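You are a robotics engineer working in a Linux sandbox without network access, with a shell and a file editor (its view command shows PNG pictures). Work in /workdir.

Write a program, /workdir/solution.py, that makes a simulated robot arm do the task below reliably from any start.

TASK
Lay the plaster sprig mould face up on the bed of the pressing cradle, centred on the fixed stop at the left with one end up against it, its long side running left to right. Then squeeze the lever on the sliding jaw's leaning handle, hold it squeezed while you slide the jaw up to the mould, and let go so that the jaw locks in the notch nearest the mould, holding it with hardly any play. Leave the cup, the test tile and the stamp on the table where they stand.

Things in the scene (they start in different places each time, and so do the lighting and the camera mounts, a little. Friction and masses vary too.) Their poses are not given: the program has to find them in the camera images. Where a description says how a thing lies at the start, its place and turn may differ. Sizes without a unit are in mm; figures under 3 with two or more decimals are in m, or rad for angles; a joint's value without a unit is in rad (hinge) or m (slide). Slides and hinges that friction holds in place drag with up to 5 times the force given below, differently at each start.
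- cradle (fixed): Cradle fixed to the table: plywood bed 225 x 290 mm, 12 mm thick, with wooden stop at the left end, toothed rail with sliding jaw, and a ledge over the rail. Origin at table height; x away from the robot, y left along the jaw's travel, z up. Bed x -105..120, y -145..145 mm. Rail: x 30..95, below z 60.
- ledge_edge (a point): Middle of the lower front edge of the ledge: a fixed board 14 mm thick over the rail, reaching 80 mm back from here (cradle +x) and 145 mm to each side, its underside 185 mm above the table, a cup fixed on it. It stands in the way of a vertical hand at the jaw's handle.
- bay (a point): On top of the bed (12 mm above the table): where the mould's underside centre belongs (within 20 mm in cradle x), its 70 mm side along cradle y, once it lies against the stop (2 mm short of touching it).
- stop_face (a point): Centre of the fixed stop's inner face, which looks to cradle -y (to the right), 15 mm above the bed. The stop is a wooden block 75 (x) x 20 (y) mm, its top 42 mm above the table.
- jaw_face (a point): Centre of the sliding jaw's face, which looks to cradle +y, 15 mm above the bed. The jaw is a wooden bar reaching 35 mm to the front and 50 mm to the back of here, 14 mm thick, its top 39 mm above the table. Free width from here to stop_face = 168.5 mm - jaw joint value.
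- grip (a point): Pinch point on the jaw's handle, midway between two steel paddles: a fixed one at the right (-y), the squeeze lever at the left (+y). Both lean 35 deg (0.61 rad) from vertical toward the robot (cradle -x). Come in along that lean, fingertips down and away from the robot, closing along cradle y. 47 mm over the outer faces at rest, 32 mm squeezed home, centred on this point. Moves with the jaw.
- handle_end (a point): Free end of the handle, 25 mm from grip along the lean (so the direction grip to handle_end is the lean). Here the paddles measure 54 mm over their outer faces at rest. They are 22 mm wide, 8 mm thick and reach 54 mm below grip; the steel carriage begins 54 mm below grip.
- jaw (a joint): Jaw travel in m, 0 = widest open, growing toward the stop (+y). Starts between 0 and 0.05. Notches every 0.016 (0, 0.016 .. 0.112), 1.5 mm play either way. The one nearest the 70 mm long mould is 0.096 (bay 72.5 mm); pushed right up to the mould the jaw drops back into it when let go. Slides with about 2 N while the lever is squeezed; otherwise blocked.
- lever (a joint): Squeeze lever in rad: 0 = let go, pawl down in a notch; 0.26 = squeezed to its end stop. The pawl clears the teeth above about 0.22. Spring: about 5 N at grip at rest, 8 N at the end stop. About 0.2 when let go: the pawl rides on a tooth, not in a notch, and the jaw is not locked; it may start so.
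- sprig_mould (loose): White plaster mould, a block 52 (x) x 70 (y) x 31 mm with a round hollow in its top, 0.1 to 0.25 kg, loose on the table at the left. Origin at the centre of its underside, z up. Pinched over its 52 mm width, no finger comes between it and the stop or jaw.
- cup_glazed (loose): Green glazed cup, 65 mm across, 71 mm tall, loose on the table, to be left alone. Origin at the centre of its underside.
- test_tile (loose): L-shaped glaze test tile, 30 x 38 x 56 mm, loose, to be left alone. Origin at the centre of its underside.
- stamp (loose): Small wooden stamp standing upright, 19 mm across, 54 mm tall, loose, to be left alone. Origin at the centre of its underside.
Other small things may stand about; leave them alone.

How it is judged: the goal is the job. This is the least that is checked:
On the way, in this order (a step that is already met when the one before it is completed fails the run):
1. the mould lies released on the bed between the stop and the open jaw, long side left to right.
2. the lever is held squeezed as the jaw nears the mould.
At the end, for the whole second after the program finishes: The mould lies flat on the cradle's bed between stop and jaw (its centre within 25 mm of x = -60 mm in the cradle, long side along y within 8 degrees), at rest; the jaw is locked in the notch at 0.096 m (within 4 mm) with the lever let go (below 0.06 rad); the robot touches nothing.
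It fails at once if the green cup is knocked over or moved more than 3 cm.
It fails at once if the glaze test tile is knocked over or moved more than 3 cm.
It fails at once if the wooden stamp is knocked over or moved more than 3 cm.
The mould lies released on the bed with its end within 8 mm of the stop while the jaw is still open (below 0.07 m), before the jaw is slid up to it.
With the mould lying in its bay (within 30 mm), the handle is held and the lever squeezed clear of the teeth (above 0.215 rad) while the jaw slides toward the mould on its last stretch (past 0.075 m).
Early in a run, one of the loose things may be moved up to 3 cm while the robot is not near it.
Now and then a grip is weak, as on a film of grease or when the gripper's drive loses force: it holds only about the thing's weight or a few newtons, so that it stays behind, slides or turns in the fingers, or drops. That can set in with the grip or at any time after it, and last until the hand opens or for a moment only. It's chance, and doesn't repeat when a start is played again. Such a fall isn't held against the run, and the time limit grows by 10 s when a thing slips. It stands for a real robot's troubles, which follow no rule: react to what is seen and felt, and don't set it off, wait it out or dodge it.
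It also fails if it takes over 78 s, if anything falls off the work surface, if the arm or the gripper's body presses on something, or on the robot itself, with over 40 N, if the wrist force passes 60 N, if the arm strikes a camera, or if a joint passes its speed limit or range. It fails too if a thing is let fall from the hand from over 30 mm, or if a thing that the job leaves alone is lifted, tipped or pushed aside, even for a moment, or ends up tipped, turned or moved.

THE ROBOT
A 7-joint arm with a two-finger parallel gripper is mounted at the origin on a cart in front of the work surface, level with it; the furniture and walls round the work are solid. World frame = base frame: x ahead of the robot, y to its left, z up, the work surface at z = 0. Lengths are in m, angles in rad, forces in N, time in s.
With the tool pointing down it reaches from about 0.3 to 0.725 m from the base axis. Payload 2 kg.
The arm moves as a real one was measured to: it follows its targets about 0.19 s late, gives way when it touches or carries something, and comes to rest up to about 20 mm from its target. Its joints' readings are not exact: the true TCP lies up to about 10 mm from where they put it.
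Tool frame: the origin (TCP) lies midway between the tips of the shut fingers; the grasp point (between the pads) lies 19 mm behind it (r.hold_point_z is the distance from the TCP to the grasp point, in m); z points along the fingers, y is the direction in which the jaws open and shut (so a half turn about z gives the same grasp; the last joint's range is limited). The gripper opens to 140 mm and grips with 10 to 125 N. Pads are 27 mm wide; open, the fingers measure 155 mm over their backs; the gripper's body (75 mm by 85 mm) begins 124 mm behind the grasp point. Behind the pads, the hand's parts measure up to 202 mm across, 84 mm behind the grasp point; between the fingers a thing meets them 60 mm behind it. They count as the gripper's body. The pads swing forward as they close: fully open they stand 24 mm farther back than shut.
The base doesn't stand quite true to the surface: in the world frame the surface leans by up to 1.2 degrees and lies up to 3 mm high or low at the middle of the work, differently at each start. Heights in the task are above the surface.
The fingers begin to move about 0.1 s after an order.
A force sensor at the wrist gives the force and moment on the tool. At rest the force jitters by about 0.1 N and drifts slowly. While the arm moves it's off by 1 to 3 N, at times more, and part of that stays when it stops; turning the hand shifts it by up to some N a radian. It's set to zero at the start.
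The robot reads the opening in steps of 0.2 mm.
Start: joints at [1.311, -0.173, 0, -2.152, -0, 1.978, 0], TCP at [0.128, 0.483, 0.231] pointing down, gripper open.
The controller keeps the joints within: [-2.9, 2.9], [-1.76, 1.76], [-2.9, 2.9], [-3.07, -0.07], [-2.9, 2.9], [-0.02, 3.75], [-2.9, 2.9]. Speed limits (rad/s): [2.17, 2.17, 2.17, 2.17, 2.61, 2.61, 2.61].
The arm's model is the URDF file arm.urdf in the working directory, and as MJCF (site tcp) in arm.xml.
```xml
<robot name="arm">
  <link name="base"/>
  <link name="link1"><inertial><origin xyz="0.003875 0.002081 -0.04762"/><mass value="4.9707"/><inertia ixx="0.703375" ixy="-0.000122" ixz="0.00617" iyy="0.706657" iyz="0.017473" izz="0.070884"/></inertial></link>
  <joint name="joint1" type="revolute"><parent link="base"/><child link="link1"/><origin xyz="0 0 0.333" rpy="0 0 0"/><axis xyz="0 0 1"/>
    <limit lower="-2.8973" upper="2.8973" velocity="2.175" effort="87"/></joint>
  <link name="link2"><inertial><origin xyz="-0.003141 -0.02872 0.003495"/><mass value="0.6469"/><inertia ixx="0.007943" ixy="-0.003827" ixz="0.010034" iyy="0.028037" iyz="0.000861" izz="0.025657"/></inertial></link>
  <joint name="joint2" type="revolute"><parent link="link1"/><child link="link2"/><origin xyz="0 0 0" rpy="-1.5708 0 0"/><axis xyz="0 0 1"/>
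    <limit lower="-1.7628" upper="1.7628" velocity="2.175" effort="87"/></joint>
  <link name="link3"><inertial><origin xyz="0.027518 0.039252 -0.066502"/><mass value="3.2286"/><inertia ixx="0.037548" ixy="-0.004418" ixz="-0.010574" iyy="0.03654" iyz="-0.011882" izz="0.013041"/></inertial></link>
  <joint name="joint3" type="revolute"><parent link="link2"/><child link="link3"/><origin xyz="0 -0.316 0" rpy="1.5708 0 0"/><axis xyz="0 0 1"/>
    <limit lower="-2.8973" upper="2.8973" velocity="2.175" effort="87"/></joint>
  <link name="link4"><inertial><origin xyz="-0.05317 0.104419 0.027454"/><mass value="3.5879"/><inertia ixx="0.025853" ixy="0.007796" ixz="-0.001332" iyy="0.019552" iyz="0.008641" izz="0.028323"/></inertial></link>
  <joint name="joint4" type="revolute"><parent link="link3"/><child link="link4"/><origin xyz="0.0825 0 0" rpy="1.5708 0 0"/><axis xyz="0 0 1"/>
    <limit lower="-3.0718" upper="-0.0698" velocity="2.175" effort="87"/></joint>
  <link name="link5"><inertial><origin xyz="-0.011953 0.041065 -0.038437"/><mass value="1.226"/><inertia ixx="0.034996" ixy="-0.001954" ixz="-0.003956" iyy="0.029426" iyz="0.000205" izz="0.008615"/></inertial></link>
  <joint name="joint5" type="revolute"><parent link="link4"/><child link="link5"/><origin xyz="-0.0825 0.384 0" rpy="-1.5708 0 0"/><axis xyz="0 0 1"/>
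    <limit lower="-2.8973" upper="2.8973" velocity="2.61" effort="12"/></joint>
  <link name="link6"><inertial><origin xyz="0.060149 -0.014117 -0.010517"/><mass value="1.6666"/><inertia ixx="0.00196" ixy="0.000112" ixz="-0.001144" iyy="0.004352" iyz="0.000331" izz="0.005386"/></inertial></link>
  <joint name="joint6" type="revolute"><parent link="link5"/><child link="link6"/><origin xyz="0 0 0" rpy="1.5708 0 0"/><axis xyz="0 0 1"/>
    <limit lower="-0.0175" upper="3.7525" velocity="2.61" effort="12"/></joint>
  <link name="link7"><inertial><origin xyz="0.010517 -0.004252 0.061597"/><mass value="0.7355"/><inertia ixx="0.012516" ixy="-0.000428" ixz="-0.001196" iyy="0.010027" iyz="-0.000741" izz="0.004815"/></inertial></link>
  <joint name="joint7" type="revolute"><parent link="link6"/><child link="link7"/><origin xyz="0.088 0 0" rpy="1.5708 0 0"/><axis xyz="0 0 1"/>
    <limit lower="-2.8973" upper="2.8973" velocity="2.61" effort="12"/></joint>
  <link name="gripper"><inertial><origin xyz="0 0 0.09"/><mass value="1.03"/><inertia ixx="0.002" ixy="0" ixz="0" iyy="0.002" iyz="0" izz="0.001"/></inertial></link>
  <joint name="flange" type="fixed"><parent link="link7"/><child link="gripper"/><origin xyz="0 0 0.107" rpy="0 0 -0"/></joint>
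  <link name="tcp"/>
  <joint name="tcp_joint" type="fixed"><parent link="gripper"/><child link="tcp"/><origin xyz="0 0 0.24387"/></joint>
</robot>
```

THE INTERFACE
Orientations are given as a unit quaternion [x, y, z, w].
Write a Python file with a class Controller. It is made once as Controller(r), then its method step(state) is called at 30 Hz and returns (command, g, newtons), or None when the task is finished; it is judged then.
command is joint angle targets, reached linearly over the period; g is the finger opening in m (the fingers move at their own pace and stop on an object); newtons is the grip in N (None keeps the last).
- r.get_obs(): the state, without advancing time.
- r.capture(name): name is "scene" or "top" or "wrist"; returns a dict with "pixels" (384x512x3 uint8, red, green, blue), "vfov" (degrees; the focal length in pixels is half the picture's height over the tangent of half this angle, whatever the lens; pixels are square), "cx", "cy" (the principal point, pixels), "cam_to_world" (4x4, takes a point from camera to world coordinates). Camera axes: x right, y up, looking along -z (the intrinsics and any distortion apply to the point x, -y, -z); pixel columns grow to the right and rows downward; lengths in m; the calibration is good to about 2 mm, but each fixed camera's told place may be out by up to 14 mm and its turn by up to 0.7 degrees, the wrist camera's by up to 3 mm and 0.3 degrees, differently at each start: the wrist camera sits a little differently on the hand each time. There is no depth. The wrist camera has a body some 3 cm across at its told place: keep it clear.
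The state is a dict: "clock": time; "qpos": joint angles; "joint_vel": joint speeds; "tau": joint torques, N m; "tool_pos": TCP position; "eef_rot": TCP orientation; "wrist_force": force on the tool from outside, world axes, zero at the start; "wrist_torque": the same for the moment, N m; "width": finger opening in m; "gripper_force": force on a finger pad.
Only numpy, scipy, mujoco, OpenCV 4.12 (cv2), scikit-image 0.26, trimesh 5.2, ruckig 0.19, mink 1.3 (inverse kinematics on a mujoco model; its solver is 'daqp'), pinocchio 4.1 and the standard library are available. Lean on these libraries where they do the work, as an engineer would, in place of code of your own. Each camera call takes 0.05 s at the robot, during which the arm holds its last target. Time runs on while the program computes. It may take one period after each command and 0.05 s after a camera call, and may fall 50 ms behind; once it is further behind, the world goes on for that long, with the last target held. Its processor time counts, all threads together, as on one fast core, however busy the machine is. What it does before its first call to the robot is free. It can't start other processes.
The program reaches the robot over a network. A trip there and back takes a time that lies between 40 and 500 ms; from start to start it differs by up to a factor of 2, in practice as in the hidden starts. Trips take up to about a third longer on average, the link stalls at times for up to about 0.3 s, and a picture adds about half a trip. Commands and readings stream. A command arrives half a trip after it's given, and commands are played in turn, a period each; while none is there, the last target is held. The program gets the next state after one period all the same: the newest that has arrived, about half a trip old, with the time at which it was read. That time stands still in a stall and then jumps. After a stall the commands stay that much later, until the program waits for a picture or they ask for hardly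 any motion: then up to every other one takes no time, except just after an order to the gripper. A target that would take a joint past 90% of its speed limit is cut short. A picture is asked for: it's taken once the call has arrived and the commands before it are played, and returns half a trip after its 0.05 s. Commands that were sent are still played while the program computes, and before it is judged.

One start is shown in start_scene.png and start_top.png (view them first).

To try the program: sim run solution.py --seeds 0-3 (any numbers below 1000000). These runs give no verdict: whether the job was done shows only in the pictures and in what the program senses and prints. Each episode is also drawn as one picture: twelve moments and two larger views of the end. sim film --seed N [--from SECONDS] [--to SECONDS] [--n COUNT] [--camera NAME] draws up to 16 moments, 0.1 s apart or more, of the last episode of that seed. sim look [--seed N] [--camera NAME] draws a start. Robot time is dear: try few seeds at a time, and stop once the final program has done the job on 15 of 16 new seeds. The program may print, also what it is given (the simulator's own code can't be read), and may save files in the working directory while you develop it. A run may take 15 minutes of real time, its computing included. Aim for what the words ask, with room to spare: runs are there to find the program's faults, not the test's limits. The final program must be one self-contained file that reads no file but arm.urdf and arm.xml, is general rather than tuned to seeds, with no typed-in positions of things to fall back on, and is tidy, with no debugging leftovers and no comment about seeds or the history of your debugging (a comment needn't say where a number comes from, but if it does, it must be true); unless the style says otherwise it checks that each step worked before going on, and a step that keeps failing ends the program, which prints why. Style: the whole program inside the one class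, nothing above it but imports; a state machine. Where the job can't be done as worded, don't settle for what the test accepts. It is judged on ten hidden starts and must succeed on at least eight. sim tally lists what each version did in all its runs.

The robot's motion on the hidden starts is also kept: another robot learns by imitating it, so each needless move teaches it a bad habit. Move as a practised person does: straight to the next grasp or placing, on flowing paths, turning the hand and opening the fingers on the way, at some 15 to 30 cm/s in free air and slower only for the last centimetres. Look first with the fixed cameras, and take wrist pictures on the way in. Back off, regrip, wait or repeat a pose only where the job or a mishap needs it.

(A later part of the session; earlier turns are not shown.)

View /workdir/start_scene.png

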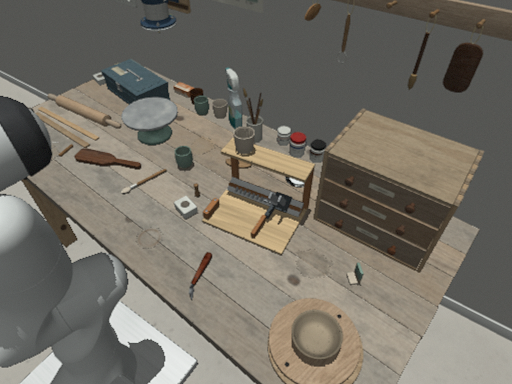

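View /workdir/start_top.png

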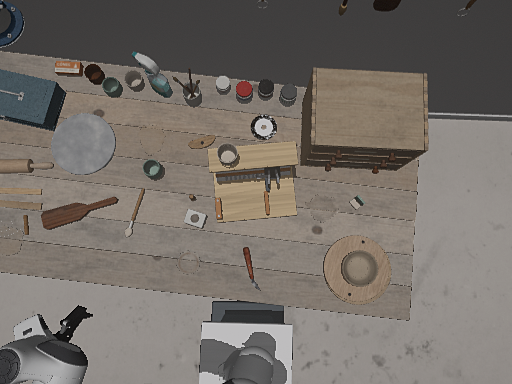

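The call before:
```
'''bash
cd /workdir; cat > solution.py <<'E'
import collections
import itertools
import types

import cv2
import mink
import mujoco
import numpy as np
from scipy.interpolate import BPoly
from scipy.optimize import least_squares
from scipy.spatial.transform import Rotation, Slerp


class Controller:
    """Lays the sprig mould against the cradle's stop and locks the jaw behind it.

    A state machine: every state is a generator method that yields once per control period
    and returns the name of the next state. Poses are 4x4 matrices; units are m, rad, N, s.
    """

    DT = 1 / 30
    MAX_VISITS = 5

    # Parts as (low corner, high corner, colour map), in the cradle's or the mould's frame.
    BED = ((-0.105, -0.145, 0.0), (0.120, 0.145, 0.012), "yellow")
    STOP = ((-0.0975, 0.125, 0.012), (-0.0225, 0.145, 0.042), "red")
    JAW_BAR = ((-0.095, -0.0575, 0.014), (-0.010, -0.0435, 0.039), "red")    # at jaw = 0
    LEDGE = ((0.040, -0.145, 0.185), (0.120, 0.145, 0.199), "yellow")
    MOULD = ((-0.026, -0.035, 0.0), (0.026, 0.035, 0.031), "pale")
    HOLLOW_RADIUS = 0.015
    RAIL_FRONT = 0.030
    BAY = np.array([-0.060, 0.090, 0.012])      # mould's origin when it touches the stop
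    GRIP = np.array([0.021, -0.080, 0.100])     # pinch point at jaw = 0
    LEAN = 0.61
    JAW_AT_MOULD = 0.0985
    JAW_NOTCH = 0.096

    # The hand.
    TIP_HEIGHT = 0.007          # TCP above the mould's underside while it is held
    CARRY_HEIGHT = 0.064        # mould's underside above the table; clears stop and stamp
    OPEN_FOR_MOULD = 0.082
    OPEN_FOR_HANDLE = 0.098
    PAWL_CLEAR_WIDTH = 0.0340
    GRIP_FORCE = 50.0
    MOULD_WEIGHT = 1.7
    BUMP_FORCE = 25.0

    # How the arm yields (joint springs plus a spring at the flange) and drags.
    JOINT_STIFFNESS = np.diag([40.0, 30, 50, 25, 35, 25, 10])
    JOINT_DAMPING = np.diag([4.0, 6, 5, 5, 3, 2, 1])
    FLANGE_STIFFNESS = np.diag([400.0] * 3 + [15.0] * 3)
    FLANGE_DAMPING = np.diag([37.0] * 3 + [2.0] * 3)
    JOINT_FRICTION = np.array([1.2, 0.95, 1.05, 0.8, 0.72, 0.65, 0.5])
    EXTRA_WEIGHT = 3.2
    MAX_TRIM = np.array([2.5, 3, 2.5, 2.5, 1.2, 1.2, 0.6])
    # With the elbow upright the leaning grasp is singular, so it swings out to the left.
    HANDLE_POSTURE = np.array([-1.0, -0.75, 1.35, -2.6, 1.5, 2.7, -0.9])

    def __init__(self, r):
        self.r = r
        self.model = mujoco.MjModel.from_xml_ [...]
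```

View /workdir/m1.png

View /workdir/m2.png

View /workdir/m3.png

```text
0 [547. -27.   0.] [ 0.  0. -9.] 1.25 [414.5 377.2   0. ] [ 0.  0. 39.] 0.90 [-194.1  378.5    0. ] [ 0.  0. 48.] 0.20s
1 [607.  15.   0.] [0. 0. 8.] 1.19 [547.9 270.6   0. ] [  0.   0. 132.] 0.98 [-23.  261.3   0. ] [  0.   0. 124.] 0.18s
2 [571.  -6.   0.] [ 0.  0. -6.] 1.21 [475.2 326.5   0. ] [0. 0. 0.] 0.90 [-130.1  320.6    0. ] [0. 0. 6.] 0.14s
3 [514.   9.   0.] [0. 0. 2.] 1.34 [392.5 332.3   0. ] [  0.   0. 162.] 0.90 [-110.1  327.3    0. ] [  0.   0. 160.] 0.13s
4 [562. -57.   0.] [ 0.  0. -7.] 1.07 [425.6 307.5   0. ] [ 0.  0. 15.] 1.21 [-179.8  345.2    0. ] [ 0.  0. 22.] 0.14s
5 [553.  39.   0.] [ 0.  0. -4.] 1.08 [487.4 294.1   0. ] [ 0.  0. 36.] 1.33 [-83.3 249.9   0. ] [ 0.  0. 40.] 0.14s
6 [589.  93.   0.] [ 0.  0. -5.] 1.08 [519.8 331.3   0. ] [  0.   0. 150.] 1.03 [-89.8 231.4   0. ] [  0.   0. 155.] 0.14s
7 [541.  45.   0.] [ 0.  0. -5.] 1.21 [476.8 367.3   0. ] [  0.   0. 168.] 1.12 [-92.1 315.5   0. ] [  0.   0. 173.] 0.13s
8 [541. -30.   0.] [0. 0. 6.] 1.17 [457.9 341.6   0. ] [0. 0. 0.] 1.43 [-43.8 378.2   0. ] [ 0.  0. -6.] 0.14s
9 [613.  45.   0.] [0. 0. 5.] 1.09 [437.  298.9   0. ] [0. 0. 0.] 1.08 [-153.2  268.3    0. ] [ 0.  0. -5.] 0.14s
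10 [592.  39.   0.] [ 0.  0. -5.] 1.14 [459.8 382.3   0. ] [ 0.  0. 33.] 0.83 [-161.7  330.5    0. ] [ 0.  0. 38.] 0.15s
11 [484. -27.   0.] [ 0.  0. -9.] 1.33 [388.5 365.2   0. ] [ 0.  0. 30.] 0.93 [-155.6  372.5    0. ] [ 0.  0. 39.] 0.16s
12 [580.  48.   0.] [ 0.  0. -8.] 1.18 [414.1 226.4   0. ] [0. 0. 0.] 1.00 [-189.1  153.6    0. ] [0. 0. 8.] 0.15s
13 [643.  51.   0.] [ 0.  0. -4.] 1.04 [455.4 285.1   0. ] [ 0.  0. 45.] 0.85 [-203.5  220.4    0. ] [ 0.  0. 49.] 0.16s
14 [646.  15.   0.] [0. 0. 8.] 1.16 [585.9 251.6   0. ] [  0.   0. 159.] 0.96 [-26.6 242.6   0. ] [  0.   0. 151.] 0.15s
15 [568. -75.   0.] [ 0.  0. -8.] 1.02 [535.1 241.4   0. ] [ 0.  0. 36.] 1.11 [-76.6 308.8   0. ] [ 0.  0. 44.] 0.15s
16 [652.  18.   0.] [ 0.  0. -3.] 1.03 [600.  310.7   0. ] [ 0.  0. 21.] 1.15 [-67.3 289.6   0. ] [ 0.  0. 24.] 0.15s
17 [586.   3.   0.] [ 0.  0. -3.] 1.11 [481.  253.7   0. ] [  0.   0. 138.] 0.98 [-118.   244.9    0. ] [  0.   0. 141.] 0.16s
18 [604.  -6.   0.] [ 0.  0. -7.] 1.14 [481.6 318.5   0. ] [  0.   0. 159.] 0.89 [-161.   307.2    0. ] [  0.   0. 166.] 0.15s
19 [532.  75.   0.] [ 0.  0. -7.] 1.28 [428.6 390.5   0. ] [ 0.  0. 42.] 0.84 [-141.1  300.6    0. ] [ 0.  0. 49.] 0.15s
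20 [502.  -9.   0.] [0. 0. 0.] 1.34 [420. 465.   0.] [ 0.  0. -6.] 0.89 [-82. 474.   0.] [ 0.  0. -6.] 0.15s
21 [592.  48.   0.] [ 0.  0. -9.] 0.98 [511.5 287.2   0. ] [0. 0. 0.] 0.88 [-116.9  223.7    0. ] [0. 0. 9.] 0.16s
22 [496. -12.   0.] [0. 0. 0.] 1.25 [423. 384.   0.] [ 0.  0. 24.] 1.25 [-73. 396.   0.] [ 0.  0. 24.] 0.15s
23 [634.  48.   0.] [ 0.  0. -9.] 1.16 [605.5 350.2   0. ] [0. 0. 6.] 0.98 [-75.4 294.    0. ] [ 0.  0. 15.] 0.18s
24 [616.  39.   0.] [0. 0. 0.] 1.02 [587. 323.   0.] [0. 0. 9.] 1.07 [-29. 284.   0.] [0. 0. 9.] 0.17s
25 [511. -12.   0.] [ 0.  0. -4.] 1.22 [574.4 249.1   0. ] [  0.   0. 144.] 0.96 [ 45.  264.9   0. ] [  0.   0. 148.] 0.17s
26 [580. -36.   0.] [0. 0. 3.] 1.07 [443.3 324.3   0. ] [  0.   0. 156.] 0.84 [-117.7  366.9    0. ] [  0.   0. 153.] 0.20s
27 [520.   0.   0.] [ 0.  0. -6.] 1.24 [473.2 276.5   0. ] [ 0.  0. 39.] 0.88 [-75.5 270.1   0. ] [ 0.  0. 45.] 0.18s
28 [595.  24.   0.] [ 0.  0. -7.] 1.21 [482.6 283.5   0. ] [ 0.  0. 15.] 0.92 [-143.2  243.9    0. ] [ 0.  0. 22.] 0.18s
29 [568.   6.   0.] [ 0.  0. -5.] 1.16 [502.8 331.3   0. ] [  0.   0. 153.] 0.92 [-93.4 318.4   0. ] [  0.   0. 158.] 0.17s
30 [586. -51.   0.] [0. 0. 0.] 1.15 [462. 208.   0.] [0. 0. 0.] 0.86 [-124.  259.    0.] [0. 0. 0.] 0.16s
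31 [619. -21.   0.] [ 0.  0. -1.] 1.00 [493.3 219.7   0. ] [  0.   0. 165.] 1.00 [-129.9  238.5    0. ] [  0.   0. 166.] 0.17s
32 [613.  39.   0.] [ 0.  0. -3.] 1.17 [445.  298.7   0. ] [ 0.  0. -6.] 0.94 [-181.4  250.6    0. ] [ 0.  0. -3.] 0.17s
33 [520.  12.   0.] [ 0.  0. -5.] 1.28 [433.8 244.3   0. ] [0. 0. 9.] 0.87 [-106.2  223.9    0. ] [ 0.  0. 14.] 0.17s
34 [577.   0.   0.] [0. 0. 3.] 0.88 [572.3 324.3   0. ] [ 0.  0. 33.] 1.12 [ 12.3 324.1   0. ] [ 0.  0. 30.] 0.16s
35 [535. -57.   0.] [0. 0. 6.] 1.16 [403.9 455.6   0. ] [ 0.  0. 48.] 0.90 [-76.8 523.5   0. ] [ 0.  0. 42.] 0.17s
36 [514.  15.   0.] [ 0.  0. -1.] 1.19 [465.3 310.7   0. ] [  0.   0. 144.] 1.25 [-53.9 294.8   0. ] [  0.   0. 145.] 0.16s
37 [562. -48.   0.] [0. 0. 1.] 1.05 [485.7 169.2   0. ] [  0.   0. 156.] 1.09 [-72.5 218.5   0. ] [  0.   0. 155.] 0.17s
38 [595.  81.   0.] [0. 0. 3.] 1.04 [419.3 262.3   0. ] [  0.   0. 165.] 1.12 [-166.   190.2    0. ] [  0.   0. 162.] 0.16s
39 [649.  15.   0.] [ 0.  0. -3.] 0.96 [551.  286.7   0. ] [0. 0. 0.] 1.17 [-112.1  266.2    0. ] [0. 0. 3.] 0.15s
[414.5 373.2   0. ] [ 0.  0. 42.] 0.8852979 [415.8 372.9  -2.7] [-0.  -0.1 41.2] (array([76, 22]), [np.int64(80), np.int64(24)]) 0.1599441129999999
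[414.5 374.2   0. ] [ 0.  0. 42.] 0.7633203 [414.6 373.7  -0.8] [ 0.  -0.3 41.2] (array([86, 23]), [np.int64(88), np.int64(24)]) 0.16531956999999942
[544. -36.   0.] [ 0.  0. -9.] 1.2241448 [544. -36.   0.] [ 0.  0. -9.] 0.0 (array([28, 27]), [np.int64(28), np.int64(54)]) 0.07532819100000054
[544. -33.   0.] [ 0.  0. -7.] 1.3646019 [548.7 -33.7   2.8] [-0.4  0.2 -7.9] 0.03377735284381724 (array([57, 47, 45]), [np.int64(74), np.int64(70), np.int64(70)]) 0.15997409399999896
[538. -36.   0.] [ 0.  0. -7.] 1.0778875 [546.2 -29.7   1.7] [ 0.4  0.1 -7.5] 0.0359474435070702 (array([83, 34, 55]), [np.int64(85), np.int64(70), np.int64(70)]) 0.1425408570000002
[535. -42.   0.] [ 0.  0. -7.] 1.0153362 [546.1 -28.3   1.7] [-0.   0.1 -7.2] 0.03598569361266164 (array([55, 19, 62]), [np.int64(86), np.int64(53), np.int64(70)]) 0.2489129779999999
```

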